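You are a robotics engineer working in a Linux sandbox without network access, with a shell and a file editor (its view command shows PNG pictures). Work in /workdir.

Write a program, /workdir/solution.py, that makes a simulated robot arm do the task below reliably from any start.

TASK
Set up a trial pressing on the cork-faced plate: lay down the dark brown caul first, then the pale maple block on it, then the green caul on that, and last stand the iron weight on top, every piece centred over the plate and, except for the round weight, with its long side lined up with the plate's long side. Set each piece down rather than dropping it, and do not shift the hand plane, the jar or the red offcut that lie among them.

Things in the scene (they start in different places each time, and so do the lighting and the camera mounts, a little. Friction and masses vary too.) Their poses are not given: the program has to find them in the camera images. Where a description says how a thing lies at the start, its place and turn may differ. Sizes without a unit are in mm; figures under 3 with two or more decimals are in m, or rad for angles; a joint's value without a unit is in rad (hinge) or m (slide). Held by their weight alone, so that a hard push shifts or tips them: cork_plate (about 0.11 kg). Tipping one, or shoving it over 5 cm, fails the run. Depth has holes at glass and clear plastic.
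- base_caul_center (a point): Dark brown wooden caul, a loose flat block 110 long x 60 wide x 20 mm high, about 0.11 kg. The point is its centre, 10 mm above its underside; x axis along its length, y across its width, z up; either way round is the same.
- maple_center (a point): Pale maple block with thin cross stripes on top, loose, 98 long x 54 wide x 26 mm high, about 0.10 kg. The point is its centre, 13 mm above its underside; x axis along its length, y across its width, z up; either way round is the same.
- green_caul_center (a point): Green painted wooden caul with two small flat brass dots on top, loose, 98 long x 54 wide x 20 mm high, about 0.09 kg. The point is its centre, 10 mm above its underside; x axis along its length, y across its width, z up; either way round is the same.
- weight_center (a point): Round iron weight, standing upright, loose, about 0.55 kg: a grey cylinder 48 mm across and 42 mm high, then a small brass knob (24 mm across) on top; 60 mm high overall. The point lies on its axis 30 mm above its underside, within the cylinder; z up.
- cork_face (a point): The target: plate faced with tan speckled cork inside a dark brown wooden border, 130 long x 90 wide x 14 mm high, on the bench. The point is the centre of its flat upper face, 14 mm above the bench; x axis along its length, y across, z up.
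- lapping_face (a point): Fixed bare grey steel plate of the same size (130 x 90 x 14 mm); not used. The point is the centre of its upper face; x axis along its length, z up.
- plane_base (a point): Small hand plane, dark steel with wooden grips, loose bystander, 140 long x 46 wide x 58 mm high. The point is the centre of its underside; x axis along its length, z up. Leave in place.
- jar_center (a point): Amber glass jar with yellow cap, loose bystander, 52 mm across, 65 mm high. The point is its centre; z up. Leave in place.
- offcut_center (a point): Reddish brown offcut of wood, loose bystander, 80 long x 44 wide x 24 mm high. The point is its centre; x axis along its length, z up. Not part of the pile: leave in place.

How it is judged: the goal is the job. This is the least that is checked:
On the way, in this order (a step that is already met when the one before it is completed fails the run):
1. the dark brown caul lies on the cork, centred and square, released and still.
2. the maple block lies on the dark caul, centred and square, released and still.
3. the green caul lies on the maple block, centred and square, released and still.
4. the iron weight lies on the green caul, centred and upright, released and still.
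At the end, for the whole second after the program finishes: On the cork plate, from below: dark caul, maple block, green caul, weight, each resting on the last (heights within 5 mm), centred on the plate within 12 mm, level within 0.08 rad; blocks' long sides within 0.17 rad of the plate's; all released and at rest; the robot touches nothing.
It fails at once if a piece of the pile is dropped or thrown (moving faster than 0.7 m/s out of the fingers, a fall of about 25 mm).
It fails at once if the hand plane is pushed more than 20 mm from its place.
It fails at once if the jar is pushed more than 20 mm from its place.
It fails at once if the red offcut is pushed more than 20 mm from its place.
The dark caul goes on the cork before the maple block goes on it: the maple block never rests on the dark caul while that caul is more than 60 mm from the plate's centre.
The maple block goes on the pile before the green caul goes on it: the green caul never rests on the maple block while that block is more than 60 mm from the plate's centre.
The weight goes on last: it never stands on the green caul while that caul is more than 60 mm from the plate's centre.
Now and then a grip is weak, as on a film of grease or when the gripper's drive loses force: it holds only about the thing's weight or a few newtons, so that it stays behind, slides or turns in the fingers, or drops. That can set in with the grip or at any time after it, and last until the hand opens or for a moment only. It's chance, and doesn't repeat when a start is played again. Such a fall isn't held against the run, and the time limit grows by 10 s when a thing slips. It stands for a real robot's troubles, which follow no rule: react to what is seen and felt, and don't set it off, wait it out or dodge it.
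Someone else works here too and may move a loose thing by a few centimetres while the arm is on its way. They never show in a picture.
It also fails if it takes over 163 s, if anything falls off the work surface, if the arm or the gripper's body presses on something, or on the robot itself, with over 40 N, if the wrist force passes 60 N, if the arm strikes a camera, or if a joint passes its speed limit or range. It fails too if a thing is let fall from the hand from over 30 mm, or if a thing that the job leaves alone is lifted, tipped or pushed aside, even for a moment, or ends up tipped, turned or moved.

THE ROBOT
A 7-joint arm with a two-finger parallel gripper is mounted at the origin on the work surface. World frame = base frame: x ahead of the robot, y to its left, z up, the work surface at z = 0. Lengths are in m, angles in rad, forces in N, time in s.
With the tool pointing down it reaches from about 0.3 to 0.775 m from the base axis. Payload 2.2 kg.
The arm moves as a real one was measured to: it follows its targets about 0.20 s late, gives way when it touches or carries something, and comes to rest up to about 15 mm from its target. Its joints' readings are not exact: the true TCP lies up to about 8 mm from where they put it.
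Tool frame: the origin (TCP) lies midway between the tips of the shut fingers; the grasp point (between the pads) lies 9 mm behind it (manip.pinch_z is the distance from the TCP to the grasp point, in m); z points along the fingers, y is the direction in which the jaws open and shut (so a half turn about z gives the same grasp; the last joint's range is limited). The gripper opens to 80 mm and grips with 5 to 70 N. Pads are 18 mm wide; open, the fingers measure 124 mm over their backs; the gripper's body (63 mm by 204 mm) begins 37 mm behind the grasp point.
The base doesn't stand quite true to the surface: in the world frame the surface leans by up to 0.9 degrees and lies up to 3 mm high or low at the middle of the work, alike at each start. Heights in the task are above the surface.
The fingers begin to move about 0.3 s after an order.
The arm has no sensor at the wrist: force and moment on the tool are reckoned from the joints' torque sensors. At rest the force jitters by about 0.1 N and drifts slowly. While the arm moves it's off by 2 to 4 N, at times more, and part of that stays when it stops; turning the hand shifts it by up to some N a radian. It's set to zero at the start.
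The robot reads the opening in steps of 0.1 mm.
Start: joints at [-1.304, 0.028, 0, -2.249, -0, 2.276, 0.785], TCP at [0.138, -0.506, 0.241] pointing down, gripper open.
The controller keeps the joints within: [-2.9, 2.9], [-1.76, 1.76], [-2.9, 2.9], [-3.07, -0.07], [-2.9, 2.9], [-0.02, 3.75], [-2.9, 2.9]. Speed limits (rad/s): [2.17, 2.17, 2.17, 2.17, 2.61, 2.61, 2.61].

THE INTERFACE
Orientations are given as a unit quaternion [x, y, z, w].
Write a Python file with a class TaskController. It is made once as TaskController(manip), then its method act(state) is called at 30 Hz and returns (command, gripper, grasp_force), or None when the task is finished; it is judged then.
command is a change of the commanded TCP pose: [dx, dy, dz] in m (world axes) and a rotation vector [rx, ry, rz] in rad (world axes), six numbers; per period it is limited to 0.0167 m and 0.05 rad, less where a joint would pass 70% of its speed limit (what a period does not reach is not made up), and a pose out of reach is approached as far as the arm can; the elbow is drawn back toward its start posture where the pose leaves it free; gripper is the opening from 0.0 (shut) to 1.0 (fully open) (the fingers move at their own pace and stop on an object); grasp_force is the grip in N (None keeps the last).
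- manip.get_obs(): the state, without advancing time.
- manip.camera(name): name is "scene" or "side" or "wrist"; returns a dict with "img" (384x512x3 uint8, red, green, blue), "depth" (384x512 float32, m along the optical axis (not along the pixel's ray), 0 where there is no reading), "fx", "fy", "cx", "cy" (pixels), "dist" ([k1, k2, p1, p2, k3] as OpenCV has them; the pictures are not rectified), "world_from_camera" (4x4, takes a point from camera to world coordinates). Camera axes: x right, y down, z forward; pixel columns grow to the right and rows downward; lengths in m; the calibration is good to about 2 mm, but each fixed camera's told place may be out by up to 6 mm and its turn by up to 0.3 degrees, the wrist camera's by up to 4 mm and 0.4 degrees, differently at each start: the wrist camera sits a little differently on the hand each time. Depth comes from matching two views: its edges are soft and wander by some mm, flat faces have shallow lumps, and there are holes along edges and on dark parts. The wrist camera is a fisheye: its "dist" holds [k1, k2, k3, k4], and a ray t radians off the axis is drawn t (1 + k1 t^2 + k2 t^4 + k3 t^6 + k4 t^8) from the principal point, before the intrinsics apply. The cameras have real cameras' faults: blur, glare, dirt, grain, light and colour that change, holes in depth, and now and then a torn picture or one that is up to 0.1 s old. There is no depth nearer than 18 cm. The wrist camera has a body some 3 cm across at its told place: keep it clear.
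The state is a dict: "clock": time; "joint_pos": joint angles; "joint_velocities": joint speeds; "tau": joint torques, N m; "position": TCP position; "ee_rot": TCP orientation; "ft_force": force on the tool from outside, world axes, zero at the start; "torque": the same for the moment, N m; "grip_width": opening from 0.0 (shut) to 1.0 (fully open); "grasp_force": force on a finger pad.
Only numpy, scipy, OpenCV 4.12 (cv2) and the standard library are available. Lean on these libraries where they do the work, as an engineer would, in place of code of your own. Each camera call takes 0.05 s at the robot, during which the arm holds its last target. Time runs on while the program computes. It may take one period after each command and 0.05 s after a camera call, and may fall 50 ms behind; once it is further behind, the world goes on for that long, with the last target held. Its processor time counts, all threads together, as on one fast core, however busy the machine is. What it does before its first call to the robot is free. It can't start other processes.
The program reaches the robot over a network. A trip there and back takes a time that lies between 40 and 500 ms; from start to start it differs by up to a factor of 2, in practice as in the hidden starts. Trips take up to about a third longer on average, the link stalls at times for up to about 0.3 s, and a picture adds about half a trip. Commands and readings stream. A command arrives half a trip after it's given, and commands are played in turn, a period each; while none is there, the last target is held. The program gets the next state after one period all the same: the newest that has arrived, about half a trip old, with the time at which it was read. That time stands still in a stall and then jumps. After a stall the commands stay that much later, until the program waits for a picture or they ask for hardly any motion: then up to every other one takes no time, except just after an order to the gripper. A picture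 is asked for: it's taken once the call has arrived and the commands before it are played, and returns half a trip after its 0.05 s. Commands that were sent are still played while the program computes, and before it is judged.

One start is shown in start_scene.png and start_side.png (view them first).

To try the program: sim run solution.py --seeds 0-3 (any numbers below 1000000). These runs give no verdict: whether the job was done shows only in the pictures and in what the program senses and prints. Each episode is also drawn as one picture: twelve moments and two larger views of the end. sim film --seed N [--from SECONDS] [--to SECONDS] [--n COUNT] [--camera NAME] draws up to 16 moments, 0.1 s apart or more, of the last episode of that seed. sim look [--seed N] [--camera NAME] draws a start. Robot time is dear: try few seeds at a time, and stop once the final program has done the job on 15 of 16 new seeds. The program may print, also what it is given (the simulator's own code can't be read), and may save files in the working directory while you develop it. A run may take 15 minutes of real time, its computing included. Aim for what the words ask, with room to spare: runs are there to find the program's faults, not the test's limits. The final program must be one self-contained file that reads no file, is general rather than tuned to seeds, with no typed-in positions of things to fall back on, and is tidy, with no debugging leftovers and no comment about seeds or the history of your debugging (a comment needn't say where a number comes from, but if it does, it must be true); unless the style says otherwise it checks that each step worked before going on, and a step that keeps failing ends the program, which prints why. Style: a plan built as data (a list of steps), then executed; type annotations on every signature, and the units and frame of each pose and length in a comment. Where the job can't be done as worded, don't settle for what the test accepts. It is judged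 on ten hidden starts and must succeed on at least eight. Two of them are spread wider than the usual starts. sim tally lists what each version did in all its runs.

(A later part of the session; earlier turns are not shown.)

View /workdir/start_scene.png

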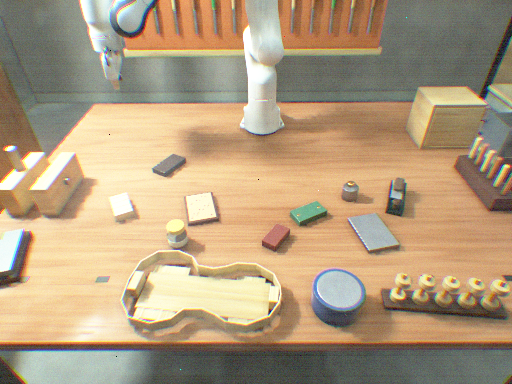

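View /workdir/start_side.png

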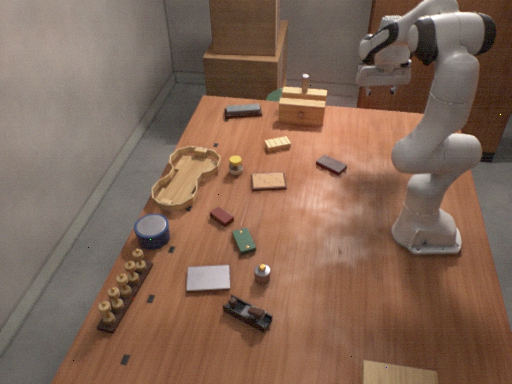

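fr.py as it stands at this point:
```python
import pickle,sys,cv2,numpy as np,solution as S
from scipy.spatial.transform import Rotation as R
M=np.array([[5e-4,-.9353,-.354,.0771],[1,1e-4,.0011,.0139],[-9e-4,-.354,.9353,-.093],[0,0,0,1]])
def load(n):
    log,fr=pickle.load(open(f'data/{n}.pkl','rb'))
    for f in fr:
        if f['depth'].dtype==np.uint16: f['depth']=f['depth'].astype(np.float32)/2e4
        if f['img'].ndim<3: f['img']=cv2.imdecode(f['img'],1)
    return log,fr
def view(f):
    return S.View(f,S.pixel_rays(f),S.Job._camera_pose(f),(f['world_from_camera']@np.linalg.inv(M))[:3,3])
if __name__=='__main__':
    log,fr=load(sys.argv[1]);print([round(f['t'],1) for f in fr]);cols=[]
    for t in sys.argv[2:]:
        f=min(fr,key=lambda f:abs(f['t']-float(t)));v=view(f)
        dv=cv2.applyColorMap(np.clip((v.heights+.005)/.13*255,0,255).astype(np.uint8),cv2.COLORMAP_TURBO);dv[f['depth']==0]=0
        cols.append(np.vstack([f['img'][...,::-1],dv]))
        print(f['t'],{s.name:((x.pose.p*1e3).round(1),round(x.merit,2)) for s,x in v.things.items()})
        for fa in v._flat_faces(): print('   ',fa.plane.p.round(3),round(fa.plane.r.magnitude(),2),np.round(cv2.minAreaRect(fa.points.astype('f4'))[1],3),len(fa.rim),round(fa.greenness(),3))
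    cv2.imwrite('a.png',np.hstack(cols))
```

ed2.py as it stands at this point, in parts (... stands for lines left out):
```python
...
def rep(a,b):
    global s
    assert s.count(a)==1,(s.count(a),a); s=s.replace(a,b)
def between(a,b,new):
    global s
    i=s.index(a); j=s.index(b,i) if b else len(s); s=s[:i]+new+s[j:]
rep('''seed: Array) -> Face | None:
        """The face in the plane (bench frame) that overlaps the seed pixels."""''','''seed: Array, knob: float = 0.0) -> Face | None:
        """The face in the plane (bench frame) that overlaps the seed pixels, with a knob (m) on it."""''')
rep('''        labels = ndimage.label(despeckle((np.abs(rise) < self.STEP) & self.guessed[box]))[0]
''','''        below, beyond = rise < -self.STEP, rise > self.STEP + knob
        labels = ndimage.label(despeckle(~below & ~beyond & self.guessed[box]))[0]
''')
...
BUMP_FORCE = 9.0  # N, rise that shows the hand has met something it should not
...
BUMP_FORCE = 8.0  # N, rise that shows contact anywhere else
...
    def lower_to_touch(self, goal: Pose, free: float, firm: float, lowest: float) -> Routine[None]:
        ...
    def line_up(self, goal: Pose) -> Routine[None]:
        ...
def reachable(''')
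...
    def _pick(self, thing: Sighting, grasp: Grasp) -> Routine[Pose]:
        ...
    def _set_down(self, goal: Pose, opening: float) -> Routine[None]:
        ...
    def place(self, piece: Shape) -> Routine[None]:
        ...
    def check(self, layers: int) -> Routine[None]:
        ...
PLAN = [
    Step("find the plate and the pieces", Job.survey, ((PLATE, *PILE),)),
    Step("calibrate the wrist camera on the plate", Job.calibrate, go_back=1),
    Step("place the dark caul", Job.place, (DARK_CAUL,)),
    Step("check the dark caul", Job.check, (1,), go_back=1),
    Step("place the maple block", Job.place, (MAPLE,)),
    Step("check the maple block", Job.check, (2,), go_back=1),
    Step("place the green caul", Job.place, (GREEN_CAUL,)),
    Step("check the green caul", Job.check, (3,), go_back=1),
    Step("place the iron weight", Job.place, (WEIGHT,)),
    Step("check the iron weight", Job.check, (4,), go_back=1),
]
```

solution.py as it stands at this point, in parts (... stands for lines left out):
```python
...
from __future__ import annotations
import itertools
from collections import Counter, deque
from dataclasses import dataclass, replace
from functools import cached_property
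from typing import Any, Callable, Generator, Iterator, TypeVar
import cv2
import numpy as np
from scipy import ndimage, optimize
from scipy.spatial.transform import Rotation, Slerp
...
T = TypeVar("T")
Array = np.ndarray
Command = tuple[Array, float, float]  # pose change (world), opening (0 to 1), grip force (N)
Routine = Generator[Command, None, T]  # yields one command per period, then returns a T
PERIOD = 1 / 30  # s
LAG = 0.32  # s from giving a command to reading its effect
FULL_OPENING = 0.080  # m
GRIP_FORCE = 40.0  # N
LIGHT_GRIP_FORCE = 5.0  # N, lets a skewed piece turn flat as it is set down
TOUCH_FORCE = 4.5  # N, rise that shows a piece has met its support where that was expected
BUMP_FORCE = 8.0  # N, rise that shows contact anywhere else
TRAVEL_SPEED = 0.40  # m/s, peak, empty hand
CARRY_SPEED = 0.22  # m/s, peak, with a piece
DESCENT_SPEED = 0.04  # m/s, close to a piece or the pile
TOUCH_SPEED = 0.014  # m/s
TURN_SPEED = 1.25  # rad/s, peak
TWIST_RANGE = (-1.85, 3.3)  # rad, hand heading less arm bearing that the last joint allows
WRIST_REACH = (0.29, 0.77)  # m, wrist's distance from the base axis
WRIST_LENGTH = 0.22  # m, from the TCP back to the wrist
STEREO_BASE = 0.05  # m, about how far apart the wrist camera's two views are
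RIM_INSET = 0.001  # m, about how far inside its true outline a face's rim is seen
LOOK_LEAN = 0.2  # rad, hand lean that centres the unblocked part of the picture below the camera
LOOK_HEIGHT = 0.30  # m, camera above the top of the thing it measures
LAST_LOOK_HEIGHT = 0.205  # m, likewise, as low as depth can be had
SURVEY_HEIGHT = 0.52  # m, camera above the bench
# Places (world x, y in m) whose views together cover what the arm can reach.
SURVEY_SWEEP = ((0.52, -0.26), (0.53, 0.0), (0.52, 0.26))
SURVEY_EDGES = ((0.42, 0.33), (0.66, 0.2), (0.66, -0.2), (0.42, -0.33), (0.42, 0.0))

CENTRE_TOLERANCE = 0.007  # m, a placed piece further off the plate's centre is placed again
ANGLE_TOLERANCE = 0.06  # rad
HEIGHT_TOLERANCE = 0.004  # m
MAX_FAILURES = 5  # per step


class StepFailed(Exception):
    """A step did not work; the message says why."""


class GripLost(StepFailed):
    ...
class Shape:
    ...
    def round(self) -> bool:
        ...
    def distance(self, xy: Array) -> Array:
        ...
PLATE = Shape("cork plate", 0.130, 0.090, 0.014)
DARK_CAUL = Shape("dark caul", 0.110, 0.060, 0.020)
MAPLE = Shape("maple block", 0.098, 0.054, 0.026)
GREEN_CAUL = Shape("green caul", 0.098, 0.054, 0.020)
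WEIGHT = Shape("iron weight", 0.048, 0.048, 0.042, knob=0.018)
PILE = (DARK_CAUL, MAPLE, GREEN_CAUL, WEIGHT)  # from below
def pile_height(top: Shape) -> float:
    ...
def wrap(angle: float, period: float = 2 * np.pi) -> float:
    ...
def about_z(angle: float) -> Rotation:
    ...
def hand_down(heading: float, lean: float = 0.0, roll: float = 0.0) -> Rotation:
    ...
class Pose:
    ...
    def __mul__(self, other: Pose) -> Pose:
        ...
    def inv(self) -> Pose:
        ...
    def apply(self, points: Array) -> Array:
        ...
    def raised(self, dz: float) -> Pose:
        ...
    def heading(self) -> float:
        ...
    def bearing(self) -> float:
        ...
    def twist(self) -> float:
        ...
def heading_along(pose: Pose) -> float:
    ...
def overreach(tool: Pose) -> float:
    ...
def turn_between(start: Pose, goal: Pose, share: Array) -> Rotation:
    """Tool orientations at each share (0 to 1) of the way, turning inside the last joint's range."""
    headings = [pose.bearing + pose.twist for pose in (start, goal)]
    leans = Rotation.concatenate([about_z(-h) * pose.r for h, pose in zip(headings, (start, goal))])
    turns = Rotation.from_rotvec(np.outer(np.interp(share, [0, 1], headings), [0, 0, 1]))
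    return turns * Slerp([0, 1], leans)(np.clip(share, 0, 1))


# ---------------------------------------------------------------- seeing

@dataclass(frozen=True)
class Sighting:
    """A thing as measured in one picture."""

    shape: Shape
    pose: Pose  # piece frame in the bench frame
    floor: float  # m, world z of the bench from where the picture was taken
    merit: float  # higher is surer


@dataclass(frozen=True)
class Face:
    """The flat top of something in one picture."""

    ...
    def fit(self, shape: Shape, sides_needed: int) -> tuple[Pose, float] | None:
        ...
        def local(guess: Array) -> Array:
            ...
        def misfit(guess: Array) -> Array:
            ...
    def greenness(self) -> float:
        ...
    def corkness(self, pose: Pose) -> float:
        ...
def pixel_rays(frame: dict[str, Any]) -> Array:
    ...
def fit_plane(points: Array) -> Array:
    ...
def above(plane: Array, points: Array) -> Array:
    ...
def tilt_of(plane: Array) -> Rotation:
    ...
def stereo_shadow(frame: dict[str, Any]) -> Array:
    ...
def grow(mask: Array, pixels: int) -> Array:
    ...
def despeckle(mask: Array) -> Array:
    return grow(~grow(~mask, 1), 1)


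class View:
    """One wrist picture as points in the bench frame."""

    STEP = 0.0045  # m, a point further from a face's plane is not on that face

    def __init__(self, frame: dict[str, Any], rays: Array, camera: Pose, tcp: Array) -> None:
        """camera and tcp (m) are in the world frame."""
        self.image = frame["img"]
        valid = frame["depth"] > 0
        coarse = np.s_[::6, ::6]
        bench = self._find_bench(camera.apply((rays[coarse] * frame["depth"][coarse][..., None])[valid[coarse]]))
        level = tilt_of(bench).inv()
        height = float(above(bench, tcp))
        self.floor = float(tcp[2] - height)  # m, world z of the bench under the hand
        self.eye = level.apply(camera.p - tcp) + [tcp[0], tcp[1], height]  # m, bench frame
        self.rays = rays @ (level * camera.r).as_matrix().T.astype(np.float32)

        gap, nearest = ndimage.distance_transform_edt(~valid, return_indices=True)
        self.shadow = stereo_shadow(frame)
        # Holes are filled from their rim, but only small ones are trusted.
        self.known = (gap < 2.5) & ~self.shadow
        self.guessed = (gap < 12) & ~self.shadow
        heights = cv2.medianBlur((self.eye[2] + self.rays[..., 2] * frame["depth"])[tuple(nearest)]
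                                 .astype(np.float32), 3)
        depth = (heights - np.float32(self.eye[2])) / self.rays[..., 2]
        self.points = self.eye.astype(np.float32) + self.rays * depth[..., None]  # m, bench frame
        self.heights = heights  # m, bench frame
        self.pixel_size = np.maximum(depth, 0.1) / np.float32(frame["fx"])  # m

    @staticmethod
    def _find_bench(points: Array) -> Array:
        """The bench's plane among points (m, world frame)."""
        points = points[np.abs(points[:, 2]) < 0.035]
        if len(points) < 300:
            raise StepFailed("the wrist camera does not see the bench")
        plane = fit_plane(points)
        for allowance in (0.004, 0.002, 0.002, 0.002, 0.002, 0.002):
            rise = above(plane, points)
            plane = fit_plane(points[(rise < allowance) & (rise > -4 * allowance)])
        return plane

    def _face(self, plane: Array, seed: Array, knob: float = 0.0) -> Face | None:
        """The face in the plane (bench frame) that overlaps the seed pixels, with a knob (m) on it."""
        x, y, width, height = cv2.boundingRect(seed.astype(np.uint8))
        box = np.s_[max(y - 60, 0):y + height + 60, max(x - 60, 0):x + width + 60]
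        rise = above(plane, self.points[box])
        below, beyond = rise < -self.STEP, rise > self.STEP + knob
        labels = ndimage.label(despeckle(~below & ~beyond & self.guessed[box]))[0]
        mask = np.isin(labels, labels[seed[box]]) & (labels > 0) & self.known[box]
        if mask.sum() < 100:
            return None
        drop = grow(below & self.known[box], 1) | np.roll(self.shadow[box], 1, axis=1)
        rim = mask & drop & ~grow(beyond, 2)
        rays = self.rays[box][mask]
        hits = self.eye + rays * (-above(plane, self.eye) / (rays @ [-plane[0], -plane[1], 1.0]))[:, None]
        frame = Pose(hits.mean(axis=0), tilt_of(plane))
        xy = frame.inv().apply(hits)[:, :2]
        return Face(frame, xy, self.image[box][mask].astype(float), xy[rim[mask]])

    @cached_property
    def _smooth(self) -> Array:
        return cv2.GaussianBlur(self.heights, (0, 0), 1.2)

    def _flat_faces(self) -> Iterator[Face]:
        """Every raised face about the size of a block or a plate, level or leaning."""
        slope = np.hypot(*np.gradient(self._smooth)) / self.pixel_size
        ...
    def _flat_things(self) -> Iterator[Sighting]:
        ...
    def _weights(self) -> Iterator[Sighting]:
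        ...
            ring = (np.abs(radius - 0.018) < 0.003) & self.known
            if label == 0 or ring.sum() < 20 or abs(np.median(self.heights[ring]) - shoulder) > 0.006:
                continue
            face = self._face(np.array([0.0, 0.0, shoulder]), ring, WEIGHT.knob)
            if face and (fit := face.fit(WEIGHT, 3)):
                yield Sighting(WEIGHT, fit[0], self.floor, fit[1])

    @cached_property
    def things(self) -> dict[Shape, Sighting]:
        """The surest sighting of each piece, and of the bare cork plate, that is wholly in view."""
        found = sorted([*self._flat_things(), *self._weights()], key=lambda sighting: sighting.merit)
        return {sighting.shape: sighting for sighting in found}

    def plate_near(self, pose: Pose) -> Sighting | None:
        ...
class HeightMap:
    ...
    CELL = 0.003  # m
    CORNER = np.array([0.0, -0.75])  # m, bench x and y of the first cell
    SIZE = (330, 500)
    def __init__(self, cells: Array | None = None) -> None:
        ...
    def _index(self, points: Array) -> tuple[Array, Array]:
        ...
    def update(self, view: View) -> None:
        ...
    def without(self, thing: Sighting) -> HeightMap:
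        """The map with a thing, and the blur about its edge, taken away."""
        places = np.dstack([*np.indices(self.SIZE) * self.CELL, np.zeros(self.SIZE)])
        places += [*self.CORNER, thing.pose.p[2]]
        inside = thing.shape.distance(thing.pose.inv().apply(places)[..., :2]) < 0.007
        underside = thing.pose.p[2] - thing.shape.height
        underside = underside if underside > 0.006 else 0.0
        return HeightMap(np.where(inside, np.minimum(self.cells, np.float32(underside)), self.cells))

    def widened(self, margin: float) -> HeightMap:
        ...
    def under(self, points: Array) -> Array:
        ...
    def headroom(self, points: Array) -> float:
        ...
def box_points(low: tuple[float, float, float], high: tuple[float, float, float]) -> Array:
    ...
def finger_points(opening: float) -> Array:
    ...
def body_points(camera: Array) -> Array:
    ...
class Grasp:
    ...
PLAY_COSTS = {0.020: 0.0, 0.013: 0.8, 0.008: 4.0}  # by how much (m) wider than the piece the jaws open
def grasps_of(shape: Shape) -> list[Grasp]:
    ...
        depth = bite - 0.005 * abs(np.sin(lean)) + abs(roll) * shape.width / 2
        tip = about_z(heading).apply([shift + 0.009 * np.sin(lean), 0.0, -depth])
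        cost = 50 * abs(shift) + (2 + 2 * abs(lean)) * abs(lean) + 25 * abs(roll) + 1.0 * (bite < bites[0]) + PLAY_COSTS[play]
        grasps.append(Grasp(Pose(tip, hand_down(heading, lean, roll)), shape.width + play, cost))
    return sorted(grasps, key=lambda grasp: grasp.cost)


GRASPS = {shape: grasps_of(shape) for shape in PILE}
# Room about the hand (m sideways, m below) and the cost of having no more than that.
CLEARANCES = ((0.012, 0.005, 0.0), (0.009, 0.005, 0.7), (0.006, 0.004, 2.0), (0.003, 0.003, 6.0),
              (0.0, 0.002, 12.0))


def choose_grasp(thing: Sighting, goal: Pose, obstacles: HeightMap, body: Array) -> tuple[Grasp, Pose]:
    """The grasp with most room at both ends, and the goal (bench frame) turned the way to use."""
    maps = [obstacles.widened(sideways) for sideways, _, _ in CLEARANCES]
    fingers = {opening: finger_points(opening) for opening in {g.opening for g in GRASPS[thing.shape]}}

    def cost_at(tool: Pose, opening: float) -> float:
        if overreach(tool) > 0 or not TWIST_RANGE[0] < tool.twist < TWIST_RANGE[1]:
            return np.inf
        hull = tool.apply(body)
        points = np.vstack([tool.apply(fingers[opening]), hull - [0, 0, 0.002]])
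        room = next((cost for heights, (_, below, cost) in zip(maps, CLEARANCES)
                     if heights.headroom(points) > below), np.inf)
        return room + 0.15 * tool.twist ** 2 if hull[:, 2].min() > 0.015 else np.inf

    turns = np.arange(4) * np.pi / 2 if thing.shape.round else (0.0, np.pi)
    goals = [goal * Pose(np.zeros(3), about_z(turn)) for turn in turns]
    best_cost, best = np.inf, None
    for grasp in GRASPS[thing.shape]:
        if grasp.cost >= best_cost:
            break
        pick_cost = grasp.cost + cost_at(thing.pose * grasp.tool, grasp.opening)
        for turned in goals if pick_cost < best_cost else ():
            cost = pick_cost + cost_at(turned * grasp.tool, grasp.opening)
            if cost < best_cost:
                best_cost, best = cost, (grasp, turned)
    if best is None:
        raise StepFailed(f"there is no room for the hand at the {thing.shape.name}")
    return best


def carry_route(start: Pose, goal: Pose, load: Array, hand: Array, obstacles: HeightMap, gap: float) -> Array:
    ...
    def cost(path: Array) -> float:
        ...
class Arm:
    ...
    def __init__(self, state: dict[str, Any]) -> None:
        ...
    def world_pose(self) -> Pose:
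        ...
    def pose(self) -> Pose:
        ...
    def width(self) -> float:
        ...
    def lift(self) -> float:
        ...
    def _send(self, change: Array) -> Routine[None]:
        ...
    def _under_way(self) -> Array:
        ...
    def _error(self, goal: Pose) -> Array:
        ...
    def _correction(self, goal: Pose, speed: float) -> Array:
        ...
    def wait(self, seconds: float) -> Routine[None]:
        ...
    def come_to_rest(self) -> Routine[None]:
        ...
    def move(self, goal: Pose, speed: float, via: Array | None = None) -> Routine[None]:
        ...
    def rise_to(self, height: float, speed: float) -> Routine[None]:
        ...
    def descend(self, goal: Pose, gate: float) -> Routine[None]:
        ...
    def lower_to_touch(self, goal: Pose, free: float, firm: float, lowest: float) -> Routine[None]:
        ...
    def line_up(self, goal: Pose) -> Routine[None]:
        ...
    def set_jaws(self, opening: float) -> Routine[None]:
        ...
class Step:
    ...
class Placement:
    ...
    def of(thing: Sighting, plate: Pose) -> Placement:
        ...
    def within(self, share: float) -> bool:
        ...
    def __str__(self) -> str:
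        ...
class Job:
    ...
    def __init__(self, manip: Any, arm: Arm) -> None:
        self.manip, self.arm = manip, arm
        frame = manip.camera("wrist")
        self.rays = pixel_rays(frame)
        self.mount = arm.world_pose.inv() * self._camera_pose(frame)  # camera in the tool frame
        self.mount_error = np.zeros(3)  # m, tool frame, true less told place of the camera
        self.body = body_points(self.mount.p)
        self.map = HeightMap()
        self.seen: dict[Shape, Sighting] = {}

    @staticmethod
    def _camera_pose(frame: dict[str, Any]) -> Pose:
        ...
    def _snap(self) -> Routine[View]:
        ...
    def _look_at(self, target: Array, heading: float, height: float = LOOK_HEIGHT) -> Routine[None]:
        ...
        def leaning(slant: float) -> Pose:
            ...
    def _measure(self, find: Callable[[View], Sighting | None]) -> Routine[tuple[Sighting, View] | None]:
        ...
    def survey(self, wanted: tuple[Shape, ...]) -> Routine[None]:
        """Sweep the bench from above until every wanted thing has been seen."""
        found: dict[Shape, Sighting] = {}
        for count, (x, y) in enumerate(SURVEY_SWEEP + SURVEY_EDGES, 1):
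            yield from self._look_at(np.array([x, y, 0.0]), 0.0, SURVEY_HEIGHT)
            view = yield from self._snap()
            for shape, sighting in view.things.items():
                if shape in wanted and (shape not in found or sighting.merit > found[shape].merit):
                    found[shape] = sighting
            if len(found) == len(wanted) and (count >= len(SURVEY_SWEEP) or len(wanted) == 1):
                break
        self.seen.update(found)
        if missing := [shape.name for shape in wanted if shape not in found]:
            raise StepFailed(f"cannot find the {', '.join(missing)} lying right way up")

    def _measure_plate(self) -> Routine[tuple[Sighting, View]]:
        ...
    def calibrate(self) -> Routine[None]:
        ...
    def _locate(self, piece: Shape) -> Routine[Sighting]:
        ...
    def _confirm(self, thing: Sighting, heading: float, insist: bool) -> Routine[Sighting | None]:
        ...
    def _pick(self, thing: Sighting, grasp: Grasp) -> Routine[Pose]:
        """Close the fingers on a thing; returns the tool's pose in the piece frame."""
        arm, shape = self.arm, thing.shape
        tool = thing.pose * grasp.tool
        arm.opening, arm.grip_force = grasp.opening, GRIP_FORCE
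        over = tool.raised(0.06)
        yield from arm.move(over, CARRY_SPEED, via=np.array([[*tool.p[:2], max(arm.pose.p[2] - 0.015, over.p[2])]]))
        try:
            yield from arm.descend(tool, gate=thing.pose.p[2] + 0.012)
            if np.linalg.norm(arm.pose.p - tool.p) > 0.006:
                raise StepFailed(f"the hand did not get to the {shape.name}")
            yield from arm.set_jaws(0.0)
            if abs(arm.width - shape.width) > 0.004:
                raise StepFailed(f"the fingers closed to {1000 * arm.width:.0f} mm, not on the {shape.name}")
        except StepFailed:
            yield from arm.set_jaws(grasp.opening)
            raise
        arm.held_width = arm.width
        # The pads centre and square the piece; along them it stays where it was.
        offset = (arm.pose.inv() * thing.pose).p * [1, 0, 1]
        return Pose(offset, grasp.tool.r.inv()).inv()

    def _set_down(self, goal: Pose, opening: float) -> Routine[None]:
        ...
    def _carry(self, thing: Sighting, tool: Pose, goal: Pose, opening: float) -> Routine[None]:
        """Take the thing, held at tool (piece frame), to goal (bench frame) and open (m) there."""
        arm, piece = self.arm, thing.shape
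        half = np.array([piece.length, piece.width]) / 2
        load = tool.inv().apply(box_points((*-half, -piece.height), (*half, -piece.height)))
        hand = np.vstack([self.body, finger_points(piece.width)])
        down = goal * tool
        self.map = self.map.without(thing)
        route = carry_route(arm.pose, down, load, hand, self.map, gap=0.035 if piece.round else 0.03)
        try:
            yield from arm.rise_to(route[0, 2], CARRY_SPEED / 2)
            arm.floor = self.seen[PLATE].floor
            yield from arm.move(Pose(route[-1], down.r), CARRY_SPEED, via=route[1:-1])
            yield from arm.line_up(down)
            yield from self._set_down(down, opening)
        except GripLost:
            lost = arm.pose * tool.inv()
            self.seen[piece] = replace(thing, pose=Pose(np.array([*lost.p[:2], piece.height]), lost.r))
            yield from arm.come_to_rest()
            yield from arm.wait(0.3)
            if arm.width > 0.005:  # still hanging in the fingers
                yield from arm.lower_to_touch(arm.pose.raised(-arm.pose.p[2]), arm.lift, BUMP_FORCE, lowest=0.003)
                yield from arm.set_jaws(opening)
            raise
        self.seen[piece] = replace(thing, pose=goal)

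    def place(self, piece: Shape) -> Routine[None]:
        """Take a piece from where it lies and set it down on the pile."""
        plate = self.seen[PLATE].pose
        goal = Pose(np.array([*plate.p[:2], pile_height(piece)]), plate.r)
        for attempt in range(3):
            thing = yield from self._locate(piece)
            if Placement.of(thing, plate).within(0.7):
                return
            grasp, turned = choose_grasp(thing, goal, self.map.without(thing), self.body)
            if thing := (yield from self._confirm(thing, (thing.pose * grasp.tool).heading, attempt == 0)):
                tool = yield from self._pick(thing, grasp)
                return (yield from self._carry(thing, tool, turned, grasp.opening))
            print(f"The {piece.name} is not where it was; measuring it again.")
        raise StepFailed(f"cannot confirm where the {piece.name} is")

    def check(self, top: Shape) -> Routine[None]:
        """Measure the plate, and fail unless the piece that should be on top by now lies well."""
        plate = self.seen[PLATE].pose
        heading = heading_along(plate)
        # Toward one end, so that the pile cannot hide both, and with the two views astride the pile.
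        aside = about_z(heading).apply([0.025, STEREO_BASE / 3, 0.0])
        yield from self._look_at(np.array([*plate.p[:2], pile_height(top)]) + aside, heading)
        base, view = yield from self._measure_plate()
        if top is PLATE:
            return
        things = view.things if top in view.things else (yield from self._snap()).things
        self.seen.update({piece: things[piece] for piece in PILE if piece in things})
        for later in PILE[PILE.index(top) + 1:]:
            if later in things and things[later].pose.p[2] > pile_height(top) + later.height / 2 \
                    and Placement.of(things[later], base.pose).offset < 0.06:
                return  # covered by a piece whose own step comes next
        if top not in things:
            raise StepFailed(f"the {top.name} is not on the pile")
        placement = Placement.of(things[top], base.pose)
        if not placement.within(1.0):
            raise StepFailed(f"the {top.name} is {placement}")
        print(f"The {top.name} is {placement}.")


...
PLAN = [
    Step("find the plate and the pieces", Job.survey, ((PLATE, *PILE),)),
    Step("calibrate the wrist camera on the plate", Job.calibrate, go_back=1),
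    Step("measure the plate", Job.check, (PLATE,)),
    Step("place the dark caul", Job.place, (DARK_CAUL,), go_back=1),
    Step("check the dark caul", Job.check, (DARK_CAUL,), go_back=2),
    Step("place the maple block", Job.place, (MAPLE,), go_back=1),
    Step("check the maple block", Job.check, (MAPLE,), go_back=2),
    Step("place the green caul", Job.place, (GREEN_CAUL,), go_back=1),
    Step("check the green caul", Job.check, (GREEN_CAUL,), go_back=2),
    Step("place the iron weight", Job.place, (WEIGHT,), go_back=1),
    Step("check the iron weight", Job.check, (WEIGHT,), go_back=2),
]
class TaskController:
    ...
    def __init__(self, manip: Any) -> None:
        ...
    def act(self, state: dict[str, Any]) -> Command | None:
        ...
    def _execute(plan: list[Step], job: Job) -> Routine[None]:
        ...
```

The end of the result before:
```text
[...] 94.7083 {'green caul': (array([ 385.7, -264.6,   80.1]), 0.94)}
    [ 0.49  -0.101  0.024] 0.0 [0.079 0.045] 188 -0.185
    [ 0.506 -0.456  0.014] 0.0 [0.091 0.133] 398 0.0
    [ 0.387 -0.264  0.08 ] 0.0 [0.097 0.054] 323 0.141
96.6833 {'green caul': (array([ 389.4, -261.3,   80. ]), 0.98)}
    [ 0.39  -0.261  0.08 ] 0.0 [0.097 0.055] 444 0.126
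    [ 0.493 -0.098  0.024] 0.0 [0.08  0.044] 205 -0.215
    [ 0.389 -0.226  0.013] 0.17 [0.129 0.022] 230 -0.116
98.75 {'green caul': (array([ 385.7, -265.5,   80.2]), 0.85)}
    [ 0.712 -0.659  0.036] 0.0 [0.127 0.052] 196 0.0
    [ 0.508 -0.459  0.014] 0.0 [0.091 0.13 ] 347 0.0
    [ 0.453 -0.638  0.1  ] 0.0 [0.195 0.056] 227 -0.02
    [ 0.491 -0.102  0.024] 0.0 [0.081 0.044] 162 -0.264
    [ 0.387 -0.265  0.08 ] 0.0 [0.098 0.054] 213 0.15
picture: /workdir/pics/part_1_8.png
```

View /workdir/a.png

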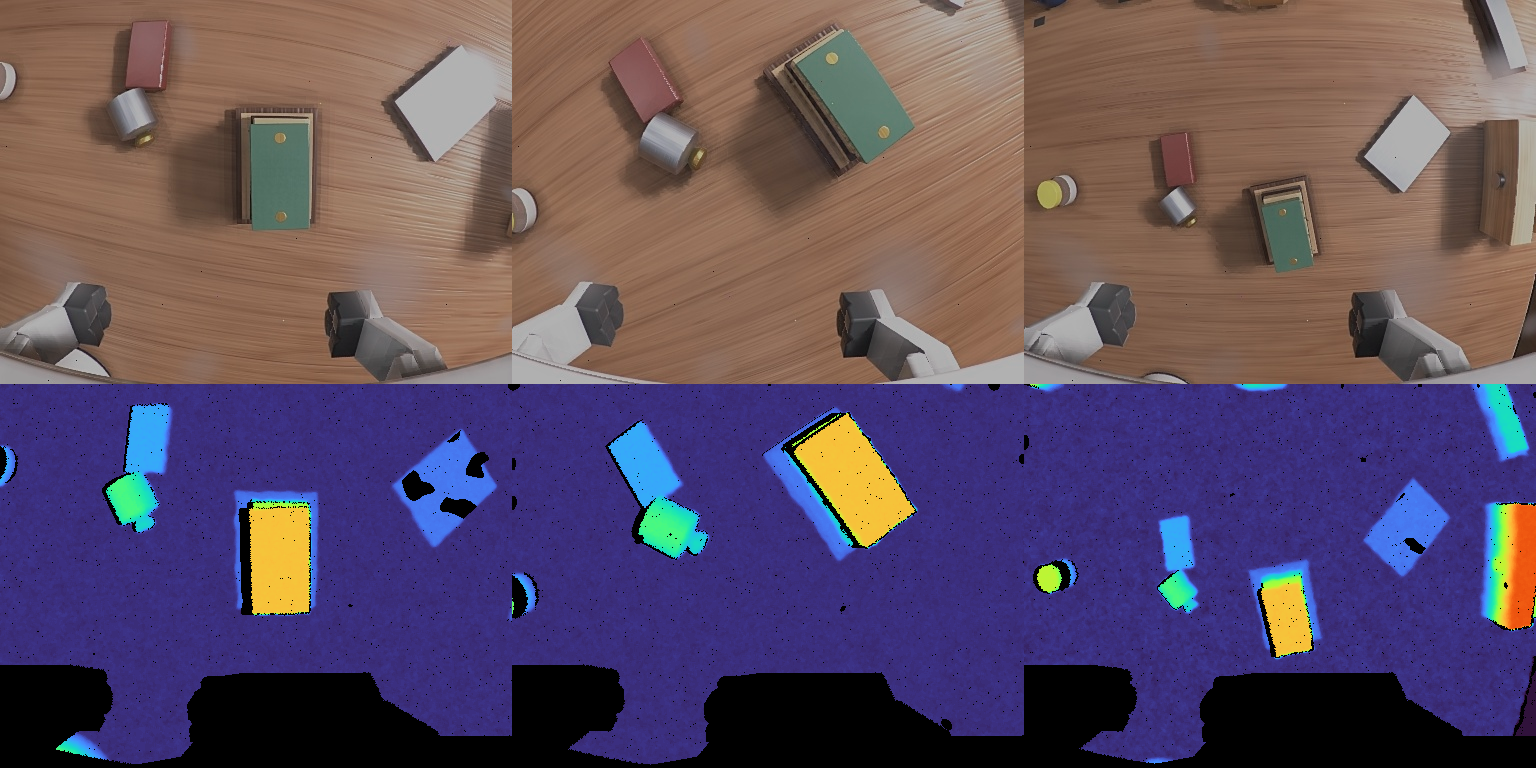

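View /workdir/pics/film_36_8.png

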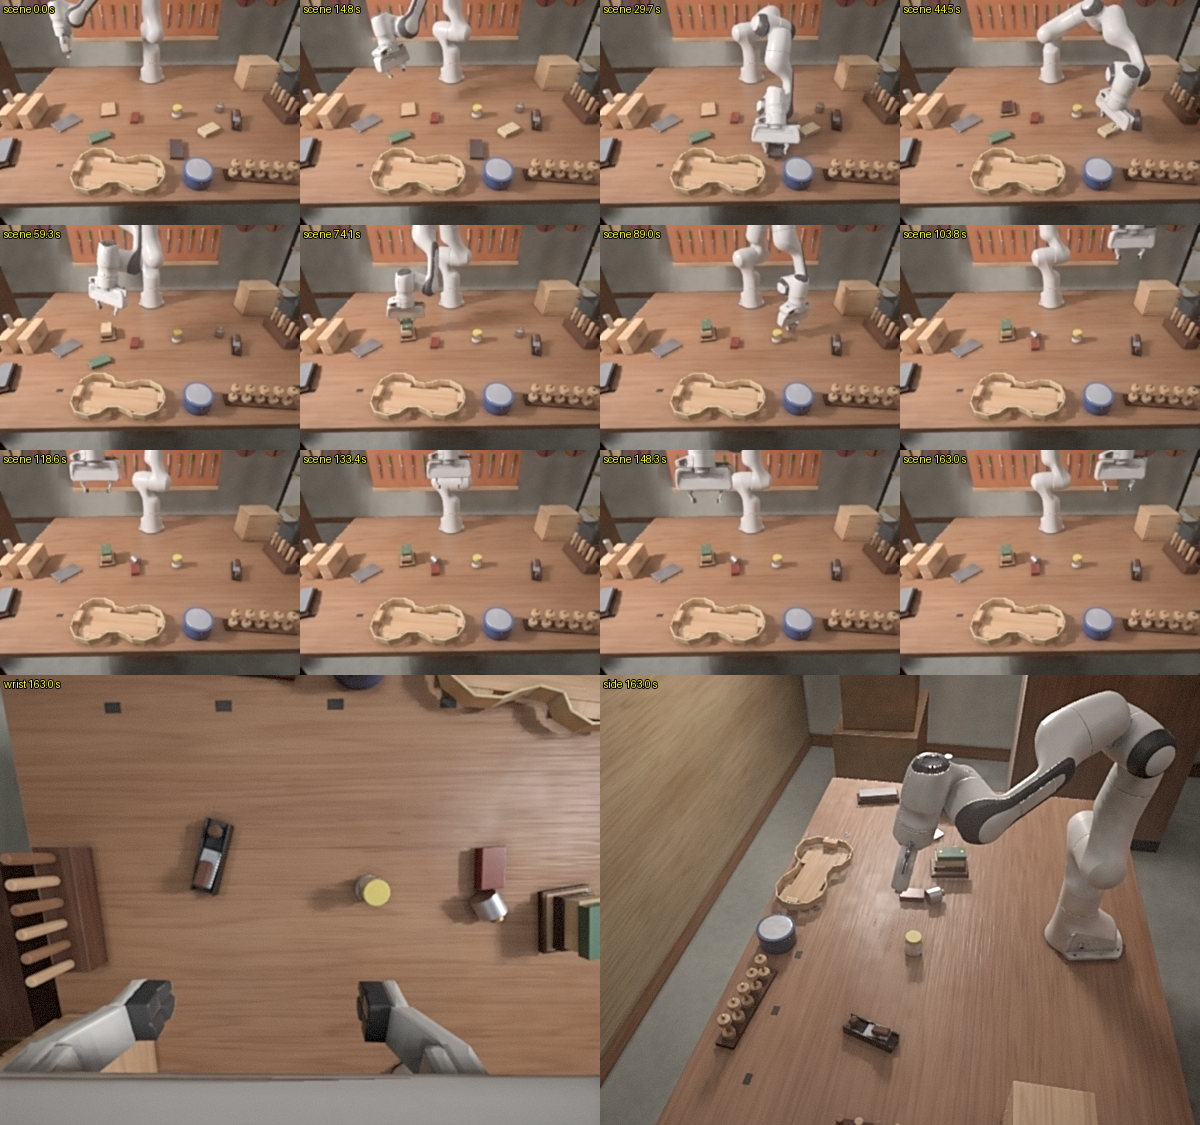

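```bash
cd /workdir; cat > wk.py <<'E'
import pickle,glob,numpy as np,os
tot=0
for n in sorted(glob.glob('data/r*.pkl'),key=os.path.getmtime):
    log=pickle.load(open(n,'rb'))[0]
    t=np.array([s['clock'] for s,_,_ in log]);g=np.array([s['grasp_force'] for s,_,_ in log]);w=np.array([s['grip_width']*80 for s,_,_ in log]);o=np.array([o for *_,o in log])
    from scipy import ndimage
    lab,k=ndimage.label(o==0);out=[]
    for l in range(1,k+1):
        i=np.flatnonzero(lab==l)[30:]
        if len(i)>10:
            tot+=1;low=g[i]<36
            if low.sum()>2: out.append(f"t{t[i][low][0]:.1f}(+{t[i][low][0]-t[i][0]:.1f}) w{w[i][0]:.0f} for {low.sum()/30:.1f}s gf{np.median(g[i][low]):.0f}")
    print(n,k,out)
print(tot)
E
python3 wk.py
```

```text
data/r2bbc.pkl 3 []
data/rd81a.pkl 4 []
data/r4902.pkl 4 ['t58.8(+0.0) w54 for 0.4s gf11', 't78.6(+6.2) w47 for 1.5s gf5']
data/rfb9d.pkl 4 []
data/r792f.pkl 4 []
data/r3c60.pkl 4 []
data/rd631.pkl 4 []
data/r7338.pkl 4 []
data/r7656.pkl 5 ['t49.6(+2.7) w53 for 0.1s gf9', 't84.6(+0.0) w47 for 3.1s gf27']
data/r5bbb.pkl 6 []
data/r84c8.pkl 6 []
data/r37b7.pkl 1 ['t17.6(+0.0) w35 for 2.5s gf0']
data/re64a.pkl 1 ['t18.3(+0.0) w26 for 2.8s gf0']
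data/r3199.pkl 1 ['t19.9(+0.0) w26 for 2.4s gf0']
data/r1ce0.pkl 1 ['t17.8(+0.0) w23 for 2.8s gf0']
data/r9e83.pkl 0 []
data/r8759.pkl 5 ['t92.3(+0.0) w2 for 0.7s gf0']
47
```

```bash
cd /workdir; cat > ed8.py <<'E'
exec(open('ed2.py').read().split("rep('''seed")[0])
rep('''    merit: float  # higher is surer
''','''    merit: float  # higher is surer

    @property
    def toppled(self) -> bool:
        """Whether it lies on its side; its x axis then points up."""
        return self.pose.r.as_matrix()[2, 2] < 0.5
''')
rep('''    @cached_property
    def things(''','''    def _toppled_weights(self) -> Iterator[Sighting]:
        """Humps that fit the weight lying on its side on the bench."""
        radius, half = WEIGHT.width / 2, WEIGHT.height / 2
        labels, count = ndimage.label(despeckle((np.abs(self.heights - 0.045) < 0.007) & self.known))
        areas = np.bincount(labels.ravel(), self.pixel_size.ravel() ** 2, count + 1)  # m^2
        for label in np.flatnonzero((areas > 0.0009) & (areas < 0.0024)):
            middle = self.points[labels == label].mean(axis=0)[:2]
            near = np.linalg.norm(self.points[..., :2] - middle, axis=-1) < 0.042
            points = self.points[near & self.known & (self.heights > radius + 0.006)][::3].astype(float)

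            def lying(guess: Array) -> Pose:
                """The piece frame for a cylinder centred at x, y (m) with its knob toward a heading (rad)."""
                rotation = Rotation.from_euler("ZY", [guess[2] + np.pi, -np.pi / 2])
                return Pose(np.array([*guess[:2], radius]) + rotation.apply([0.0, 0.0, half]), rotation)

            def misfit(guess: Array) -> Array:
                local = lying(guess).inv().apply(points)
                outside, along = WEIGHT.distance(local[:, :2]), local[:, 2]
                return np.minimum(np.maximum(outside, np.abs(along + half) - half),
                                  np.maximum(outside + radius / 2, np.abs(along) - WEIGHT.knob))

            start = min(([*middle, heading] for heading in np.radians(np.arange(0, 360, 15))),
                        key=lambda guess: np.minimum(np.abs(misfit(guess)), 0.004).sum())
            guess = optimize.least_squares(misfit, start, loss="cauchy", f_scale=0.0015,
                                           x_scale=[1, 1, 20], max_nfev=20).x
            fits = np.abs(misfit(guess)) < 0.0025
            on_knob = lying(guess).inv().apply(points[fits])[:, 2] > 0.005
            if fits.mean() > 0.85 and on_knob.mean() > 0.03:
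                yield Sighting(WEIGHT, lying(guess), self.floor, 0.3 * fits.mean())

    @cached_property
    def things(''')
rep('''        found = sorted([*self._flat_things(), *self._weights()], key''','''        weights = list(self._weights()) or list(self._toppled_weights())
        found = sorted([*self._flat_things(), *weights], key''')
rep('''        inside = thing.shape.distance(thing.pose.inv().apply(places)[..., :2]) < 0.007
''','''        shape, local = thing.shape, thing.pose.inv().apply(places)
        inside = shape.distance(local[..., :2]) < 0.007
        if thing.toppled:
            inside &= (local[..., 2] > -shape.height - 0.007) & (local[..., 2] < shape.knob + 0.007)
''')
rep("underside = thing.pose.p[2] - thing.shape.height","underside = thing.pose.p[2] - shape.height")
rep('''GRASPS = {shape: grasps_of(shape) for shape in PILE}
''','''def righting_grasps() -> list[Grasp]:
    """The ways to hold the toppled weight, slanting over its knob, so that it can be stood up."""
    grasps = []
    for slant, side, play in itertools.product((0.8, 0.65, 0.95, 1.1), (1, -1), PLAY_COSTS):
        rotation = hand_down(np.pi * (side < 0), -side * slant)
        tip = rotation.apply([0.0, 0.0, 0.008]) - [0.0, 0.0, WEIGHT.height / 2]
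        grasps.append(Grasp(Pose(tip, rotation), WEIGHT.width + play, 4 * abs(slant - 0.8) + PLAY_COSTS[play]))
    return sorted(grasps, key=lambda grasp: grasp.cost)


GRASPS = {shape: grasps_of(shape) for shape in PILE}
''')
rep('''    fingers = {opening: finger_points(opening) for opening in {g.opening for g in GRASPS[thing.shape]}}
''','''    grasps = righting_grasps() if thing.toppled else GRASPS[thing.shape]
    fingers = {opening: finger_points(opening) for opening in {grasp.opening for grasp in grasps}}
''')
rep("    for grasp in GRASPS[thing.shape]:","    for grasp in grasps:")
rep("np.arange(4) * np.pi / 2 if","np.arange(8) * np.pi / 4 if")
rep("gate=thing.pose.p[2] + 0.012","gate=tool.p[2] + 0.028")
rep("(*half, -piece.height)))","(*half, 0.0)))")
rep("MAX_FAILURES = 5","MAX_FAILURES = 4")
rep('''        self.seen: dict[Shape, Sighting] = {}
''','''        self.seen: dict[Shape, Sighting] = {}
        self.aim = np.zeros(2)  # m, bench x and y, where to aim from the plate's centre to hit it
        self.just_placed: Shape | None = None
''')
rep('''        self.seen[piece] = replace(thing, pose=goal)
''','''        self.seen[piece] = replace(thing, pose=goal)
        self.just_placed = piece
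''')
rep("goal = Pose(np.array([*plate.p[:2], pile_height(piece)]), plate.r)","goal = Pose(np.array([*plate.p[:2] + self.aim, pile_height(piece)]), plate.r)")
rep('''        if not placement.within(1.0):
''','''        if top is self.just_placed and placement.offset < 0.01:  # the arm's small misses repeat
            self.aim -= 0.6 * (things[top].pose.p - base.pose.p)[:2]
        self.just_placed = None
        if not placement.within(1.0):
''')
rep('''f"cannot find the {', '.join(missing)} lying right way up"''','''f"cannot find the {', '.join(missing)}"''')
open('solution.py','w').write(s)
E
python3 ed8.py; python3 - <<'E'
from fr import *
import time
for n in ('r8759','r3c60','r7656','r2bbc','rd631'):
    log,fr=load(n);c=0;tm=0
    for f in fr[1:]:
        v=view(f);t=time.time();ws=list(v._toppled_weights());tm=max(tm,time.time()-t)
        for w in ws: print(n,round(f['t'],1),round(v.eye[2],2),(w.pose.p*1e3).round(1),w.pose.r.as_matrix()[:,2].round(2),w.pose.r.as_matrix()[:,0].round(2),round(w.merit/.3,2))
    print(n,tm)
E
```

```text
r8759 94.7 0.38 [ 403.4 -110.    24. ] [-0.81 -0.59  0.  ] [0. 0. 1.] 0.98
r8759 94.9 0.38 [ 403.2 -110.2   24. ] [-0.8 -0.6  0. ] [0. 0. 1.] 0.99
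r8759 96.7 0.34 [ 406.4 -106.9   24. ] [-0.81 -0.58  0.  ] [0. 0. 1.] 0.98
r8759 96.9 0.34 [ 406.3 -106.8   24. ] [-0.81 -0.58  0.  ] [0. 0. 1.] 0.97
r8759 98.8 0.51 [ 401.6 -110.5   24. ] [-0.82 -0.58  0.  ] [0. 0. 1.] 0.98
r8759 100.5 0.52 [ 406.6 -108.7   24. ] [-0.82 -0.57  0.  ] [0. 0. 1.] 0.99
r8759 110.8 0.52 [ 400.7 -110.9   24. ] [-0.81 -0.59  0.  ] [0. 0. 1.] 0.98
r8759 112.7 0.52 [ 405.9 -108.8   24. ] [-0.81 -0.59  0.  ] [0. 0. 1.] 0.98
r8759 114.7 0.38 [ 403.3 -110.5   24. ] [-0.79 -0.61  0.  ] [0. 0. 1.] 0.98
r8759 114.9 0.38 [ 403.3 -110.3   24. ] [-0.8 -0.6  0. ] [0. 0. 1.] 0.98
r8759 116.6 0.34 [ 406.7 -106.7   24. ] [-0.82 -0.58  0.  ] [0. 0. 1.] 0.98
r8759 116.8 0.34 [ 406.4 -106.1   24. ] [-0.82 -0.57  0.  ] [0. 0. 1.] 0.98
r8759 118.7 0.51 [ 401.7 -110.    24. ] [-0.83 -0.55  0.  ] [0. 0. 1.] 0.97
r8759 120.4 0.52 [ 407.1 -109.    24. ] [-0.81 -0.59  0.  ] [0. 0. 1.] 1.0
r8759 130.7 0.52 [ 399.9 -110.6   24. ] [-0.8 -0.6  0. ] [0. 0. 1.] 0.98
r8759 132.6 0.52 [ 407.2 -109.3   24. ] [-0.78 -0.63  0.  ] [0. 0. 1.] 0.96
r8759 134.7 0.38 [ 403.8 -110.3   24. ] [-0.79 -0.62  0.  ] [0. 0. 1.] 0.98
r8759 135.0 0.38 [ 403.8 -110.2   24. ] [-0.79 -0.61  0.  ] [0. 0. 1.] 0.98
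r8759 136.7 0.34 [ 406.8 -106.3   24. ] [-0.82 -0.57  0.  ] [0. 0. 1.] 0.98
r8759 136.9 0.34 [ 406.4 -106.8   24. ] [-0.82 -0.57  0.  ] [0. 0. 1.] 0.98
r8759 138.8 0.51 [ 402.5 -109.3   24. ] [-0.83 -0.56  0.  ] [0. 0. 1.] 0.98
r8759 140.6 0.52 [ 407.4 -107.8   24. ] [-0.81 -0.58  0.  ] [0. 0. 1.] 0.98
r8759 150.8 0.52 [ 400.3 -109.4   24. ] [-0.81 -0.58  0.  ] [0. 0. 1.] 0.98
r8759 152.8 0.52 [ 407.4 -109.5   24. ] [-0.77 -0.64  0.  ] [0. 0. 1.] 0.92
r8759 154.8 0.38 [ 403.2 -110.4   24. ] [-0.8 -0.6  0. ] [0. 0. 1.] 0.98
r8759 155.0 0.38 [ 403.2 -110.2   24. ] [-0.79 -0.61  0.  ] [0. 0. 1.] 0.99
r8759 156.7 0.34 [ 406.5 -106.6   24. ] [-0.82 -0.57  0.  ] [0. 0. 1.] 0.98
r8759 156.9 0.34 [ 406.6 -106.9   24. ] [-0.81 -0.58  0.  ] [0. 0. 1.] 0.98
r8759 0.02382040023803711
r3c60 0.018260955810546875
r7656 0.019789695739746094
r2bbc 0.017148256301879883
rd631 0.017089366912841797
```

```bash
cd /workdir; cat > ed9.py <<'E'
exec(open('ed2.py').read().split("rep('''seed")[0])
between("        over = tool.raised(0.06)","        try:\n            yield from arm.descend",'''        yield from arm.move(tool.raised(max(arm.pose.p[2] - tool.p[2] - 0.01, 0.06)), CARRY_SPEED)
        yield from arm.move(tool.raised(0.055), CARRY_SPEED)
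''')
open('solution.py','w').write(s)
E
python3 ed9.py
cat > force.py <<'E'

_s0=Arm._send; _c0=Job._carry; _st={}
def _carry(self,thing,tool,goal,opening):
    _st['goal']=goal.p; _st['n']=thing.shape.name
    yield from _c0(self,thing,tool,goal,opening)
Job._carry=_carry
def _send(self,ch):
    if self.held_width and _st.get('n') in DROP and np.hypot(*(self.pose.p-_st['goal'])[:2])<DROP[_st['n']]:
        del DROP[_st['n']]; self.opening=_st['o']=self.held_width+.008; print('  DROP',_t(),self.pose.p)
    if self.opening==_st.get('o') and self.width>self.opening-.005: self.opening=0.
    yield from _s0(self,ch)
Arm._send=_send
E
(cat solution.py patch.py force.py; echo "DROP={'iron weight':.135}") > devf.py; sim run devf.py --seeds 8
(cat solution.py patch.py force.py; echo "DROP={'dark caul':.11,'green caul':.09}") > devf.py; sim run devf.py --seeds 7
```

```text
seed 8: ran (132.25 s, 0.85 s of it while the program computed)
  peaks (forces smoothed over 0.04 s; joint_speed as a share of its limit): {'wrist_N': 7.69, 'joint_speed': 0.71}; upsets: ['base_caul was moved 16 mm at 20.3 s']
  printed:
      [14.6] mount err [2.5 2.6 0.5] plate [ 390. -261.   14.]
      [19.7] grasp dark caul at [716.3  96.9  20.1] cost 0.0 tip [  0.   0. -13.] open 0.080 twist -0.19->0.78 merit 0.98
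    The dark caul is not where it was; measuring it again.
      [23.1] grasp dark caul at [725.3 109.5  20.1] cost 0.0 tip [  0.   0. -13.] open 0.080 twist -0.21->0.78 merit 0.97
      [24.5-28.4] held w 59.3 off [ -0.3   0.5 -12. ] F [7.1 1.9 0.8]
      [34.0-35.4] touch err [ 0.8 -0.6 -0.2] dF 4.0
    The dark caul is 3.3 mm off centre, +0.1 mm off in height, -0.01 rad off square and 0.00 rad off level.
      [43.4] grasp maple block at [590.8 274.1  26. ] cost 0.0 tip [  0.   0. -13.] open 0.074 twist -1.44->0.78 merit 0.96
      [44.7-48.6] held w 53.2 off [ -0.    0.6 -12.1] F [2.2 2.1 1.3]
      [54.4-56.1] touch err [ 2.  -2.2  0.6] dF 5.8
    The maple block is 1.9 mm off centre, +0.0 mm off in height, -0.01 rad off square and 0.00 rad off level.
      [62.4] grasp green caul at [ 626.2 -264.8   20. ] cost 0.0 tip [  0.   0. -13.] open 0.074 twist -0.65->0.78 merit 0.98
      [63.9-67.8] held w 53.2 off [ -0.3   0.3 -12. ] F [ 2.9 -0.5  1.3]
      [70.6-72.3] touch err [-1.   0.5  0.3] dF 4.4
    The green caul is 2.4 mm off centre, +0.1 mm off in height, -0.01 rad off square and 0.00 rad off level.
      [78.8] grasp iron weight at [412.8 381.8  42.1] cost 0.0 tip [  0.   0. -20.] open 0.068 twist 0.26->0.00 merit 0.88
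      [80.4-84.3] held w 46.4 off [ -0.5  -0.5 -19.1] F [9.7 7.4 3. ]
      DROP 88.3417 [ 0.37541175 -0.12681763  0.08096351]
    89.9 s: could not place the iron weight: the piece slipped in the fingers
    The green caul is 5.6 mm off centre, +0.1 mm off in height, -0.01 rad off square and 0.00 rad off level.
      [94.6] grasp iron weight at [ 367.6 -157.5   24. ] cost 0.0 tip [ -6.  -0. -27.] open 0.068 twist -1.23->0.00 merit 0.29
    The iron weight is not where it was; measuring it again.
      [100.2] grasp iron weight at [ 367.9 -157.4   24. ] cost 0.0 tip [ -6.  -0. -27.] open 0.068 twist -1.23->0.00 merit 0.29
      [102.8-107.8] held w 46.5 off [-16.    0.2 -22.3] F [-1.   7.2  4.3]
      [114.4-115.0] touch err [-1.3  2.4 57.5] dF 0.0
    116.2 s: could not place the iron weight: the piece slipped in the fingers
    118.7 s: could not check the green caul: the green caul is 12.3 mm off centre, +0.1 mm off in height, +0.10 rad off square and 0.00 rad off level
    121.5 s: could not place the green caul: there is no room for the hand at the green caul
    124.5 s: could not place the green caul: there is no room for the hand at the green caul
    127.6 s: could not place the green caul: there is no room for the hand at the green caul
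    130.6 s: could not place the green caul: there is no room for the hand at the green caul
    Giving up: failed 4 times to place the green caul.
      log data/r67d5.pkl
seed 8 drawn, picture: /workdir/pics/film_37_8.png
1 run
seed 7: ran (87.96 s, 0.56 s of it while the program computed)
  peaks (forces smoothed over 0.04 s; joint_speed as a share of its limit): {'wrist_N': 8.85, 'joint_speed': 0.63}
  printed:
      [14.3] mount err [1.5 2.7 0.3] plate [552. 136.  14.]
      [20.9] grasp dark caul at [ 571.5 -302.6   20.1] cost 0.0 tip [  0.   0. -13.] open 0.080 twist -1.50->0.37 merit 0.97
      [22.3-26.1] held w 59.3 off [  0.4   0.8 -11.9] F [ 0.2 -2.7  2.6]
      DROP 29.0167 [0.57904621 0.03478532 0.05525368]
    30.6 s: could not place the dark caul: the piece slipped in the fingers
      [34.4] grasp dark caul at [557.3 106.3  34.1] cost 0.0 tip [  0.   0. -13.] open 0.080 twist 0.16->0.37 merit 0.99
      [35.7-39.6] held w 59.3 off [ -0.6  -0.2 -11.9] F [-3.5  1.7  0.8]
      [40.8-42.4] touch err [-0.2 -0.1 -0.1] dF 1.8
    The dark caul is 1.6 mm off centre, +0.1 mm off in height, -0.01 rad off square and 0.00 rad off level.
      [48.4] grasp maple block at [345.6 389.7  26.2] cost 0.0 tip [  0.   0. -13.] open 0.074 twist 0.80->0.37 merit 0.96
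      [49.9-53.7] held w 53.4 off [ -0.5  -0.5 -12.1] F [-6.6 -2.6  0.4]
      [57.2-59.2] touch err [ 2.9  0.7 -0.2] dF 5.7
    The maple block is 3.4 mm off centre, +0.1 mm off in height, +0.01 rad off square and 0.00 rad off level.
      [64.8] grasp green caul at [647.7 -15.4  20.1] cost 0.0 tip [  0.   0. -13.] open 0.074 twist 0.95->0.36 merit 0.96
      [66.2-70.0] held w 53.4 off [ -0.4  -0.5 -12. ] F [-5.  -1.9  0.7]
      DROP 71.4667 [0.61043095 0.07210777 0.08933461]
      [72.5-73.5] touch err [-3.1 -1.3 78.4] dF 5.1
    74.9 s: could not place the green caul: the piece slipped in the fingers
    The maple block is 3.1 mm off centre, +0.2 mm off in height, +0.01 rad off square and 0.00 rad off level.
    79.1 s: could not place the green caul: there is no room for the hand at the green caul
    The maple block is 2.7 mm off centre, +0.1 mm off in height, +0.00 rad off square and 0.00 rad off level.
    82.8 s: could not place the green caul: there is no room for the hand at the green caul
    The maple block is 2.5 mm off centre, +0.2 mm off in height, +0.00 rad off square and 0.00 rad off level.
    86.4 s: could not place the green caul: there is no room for the hand at the green caul
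    Giving up: failed 4 times to place the green caul.
      log data/rcf74.pkl
seed 7 drawn, picture: /workdir/pics/film_38_7.png
1 run
```

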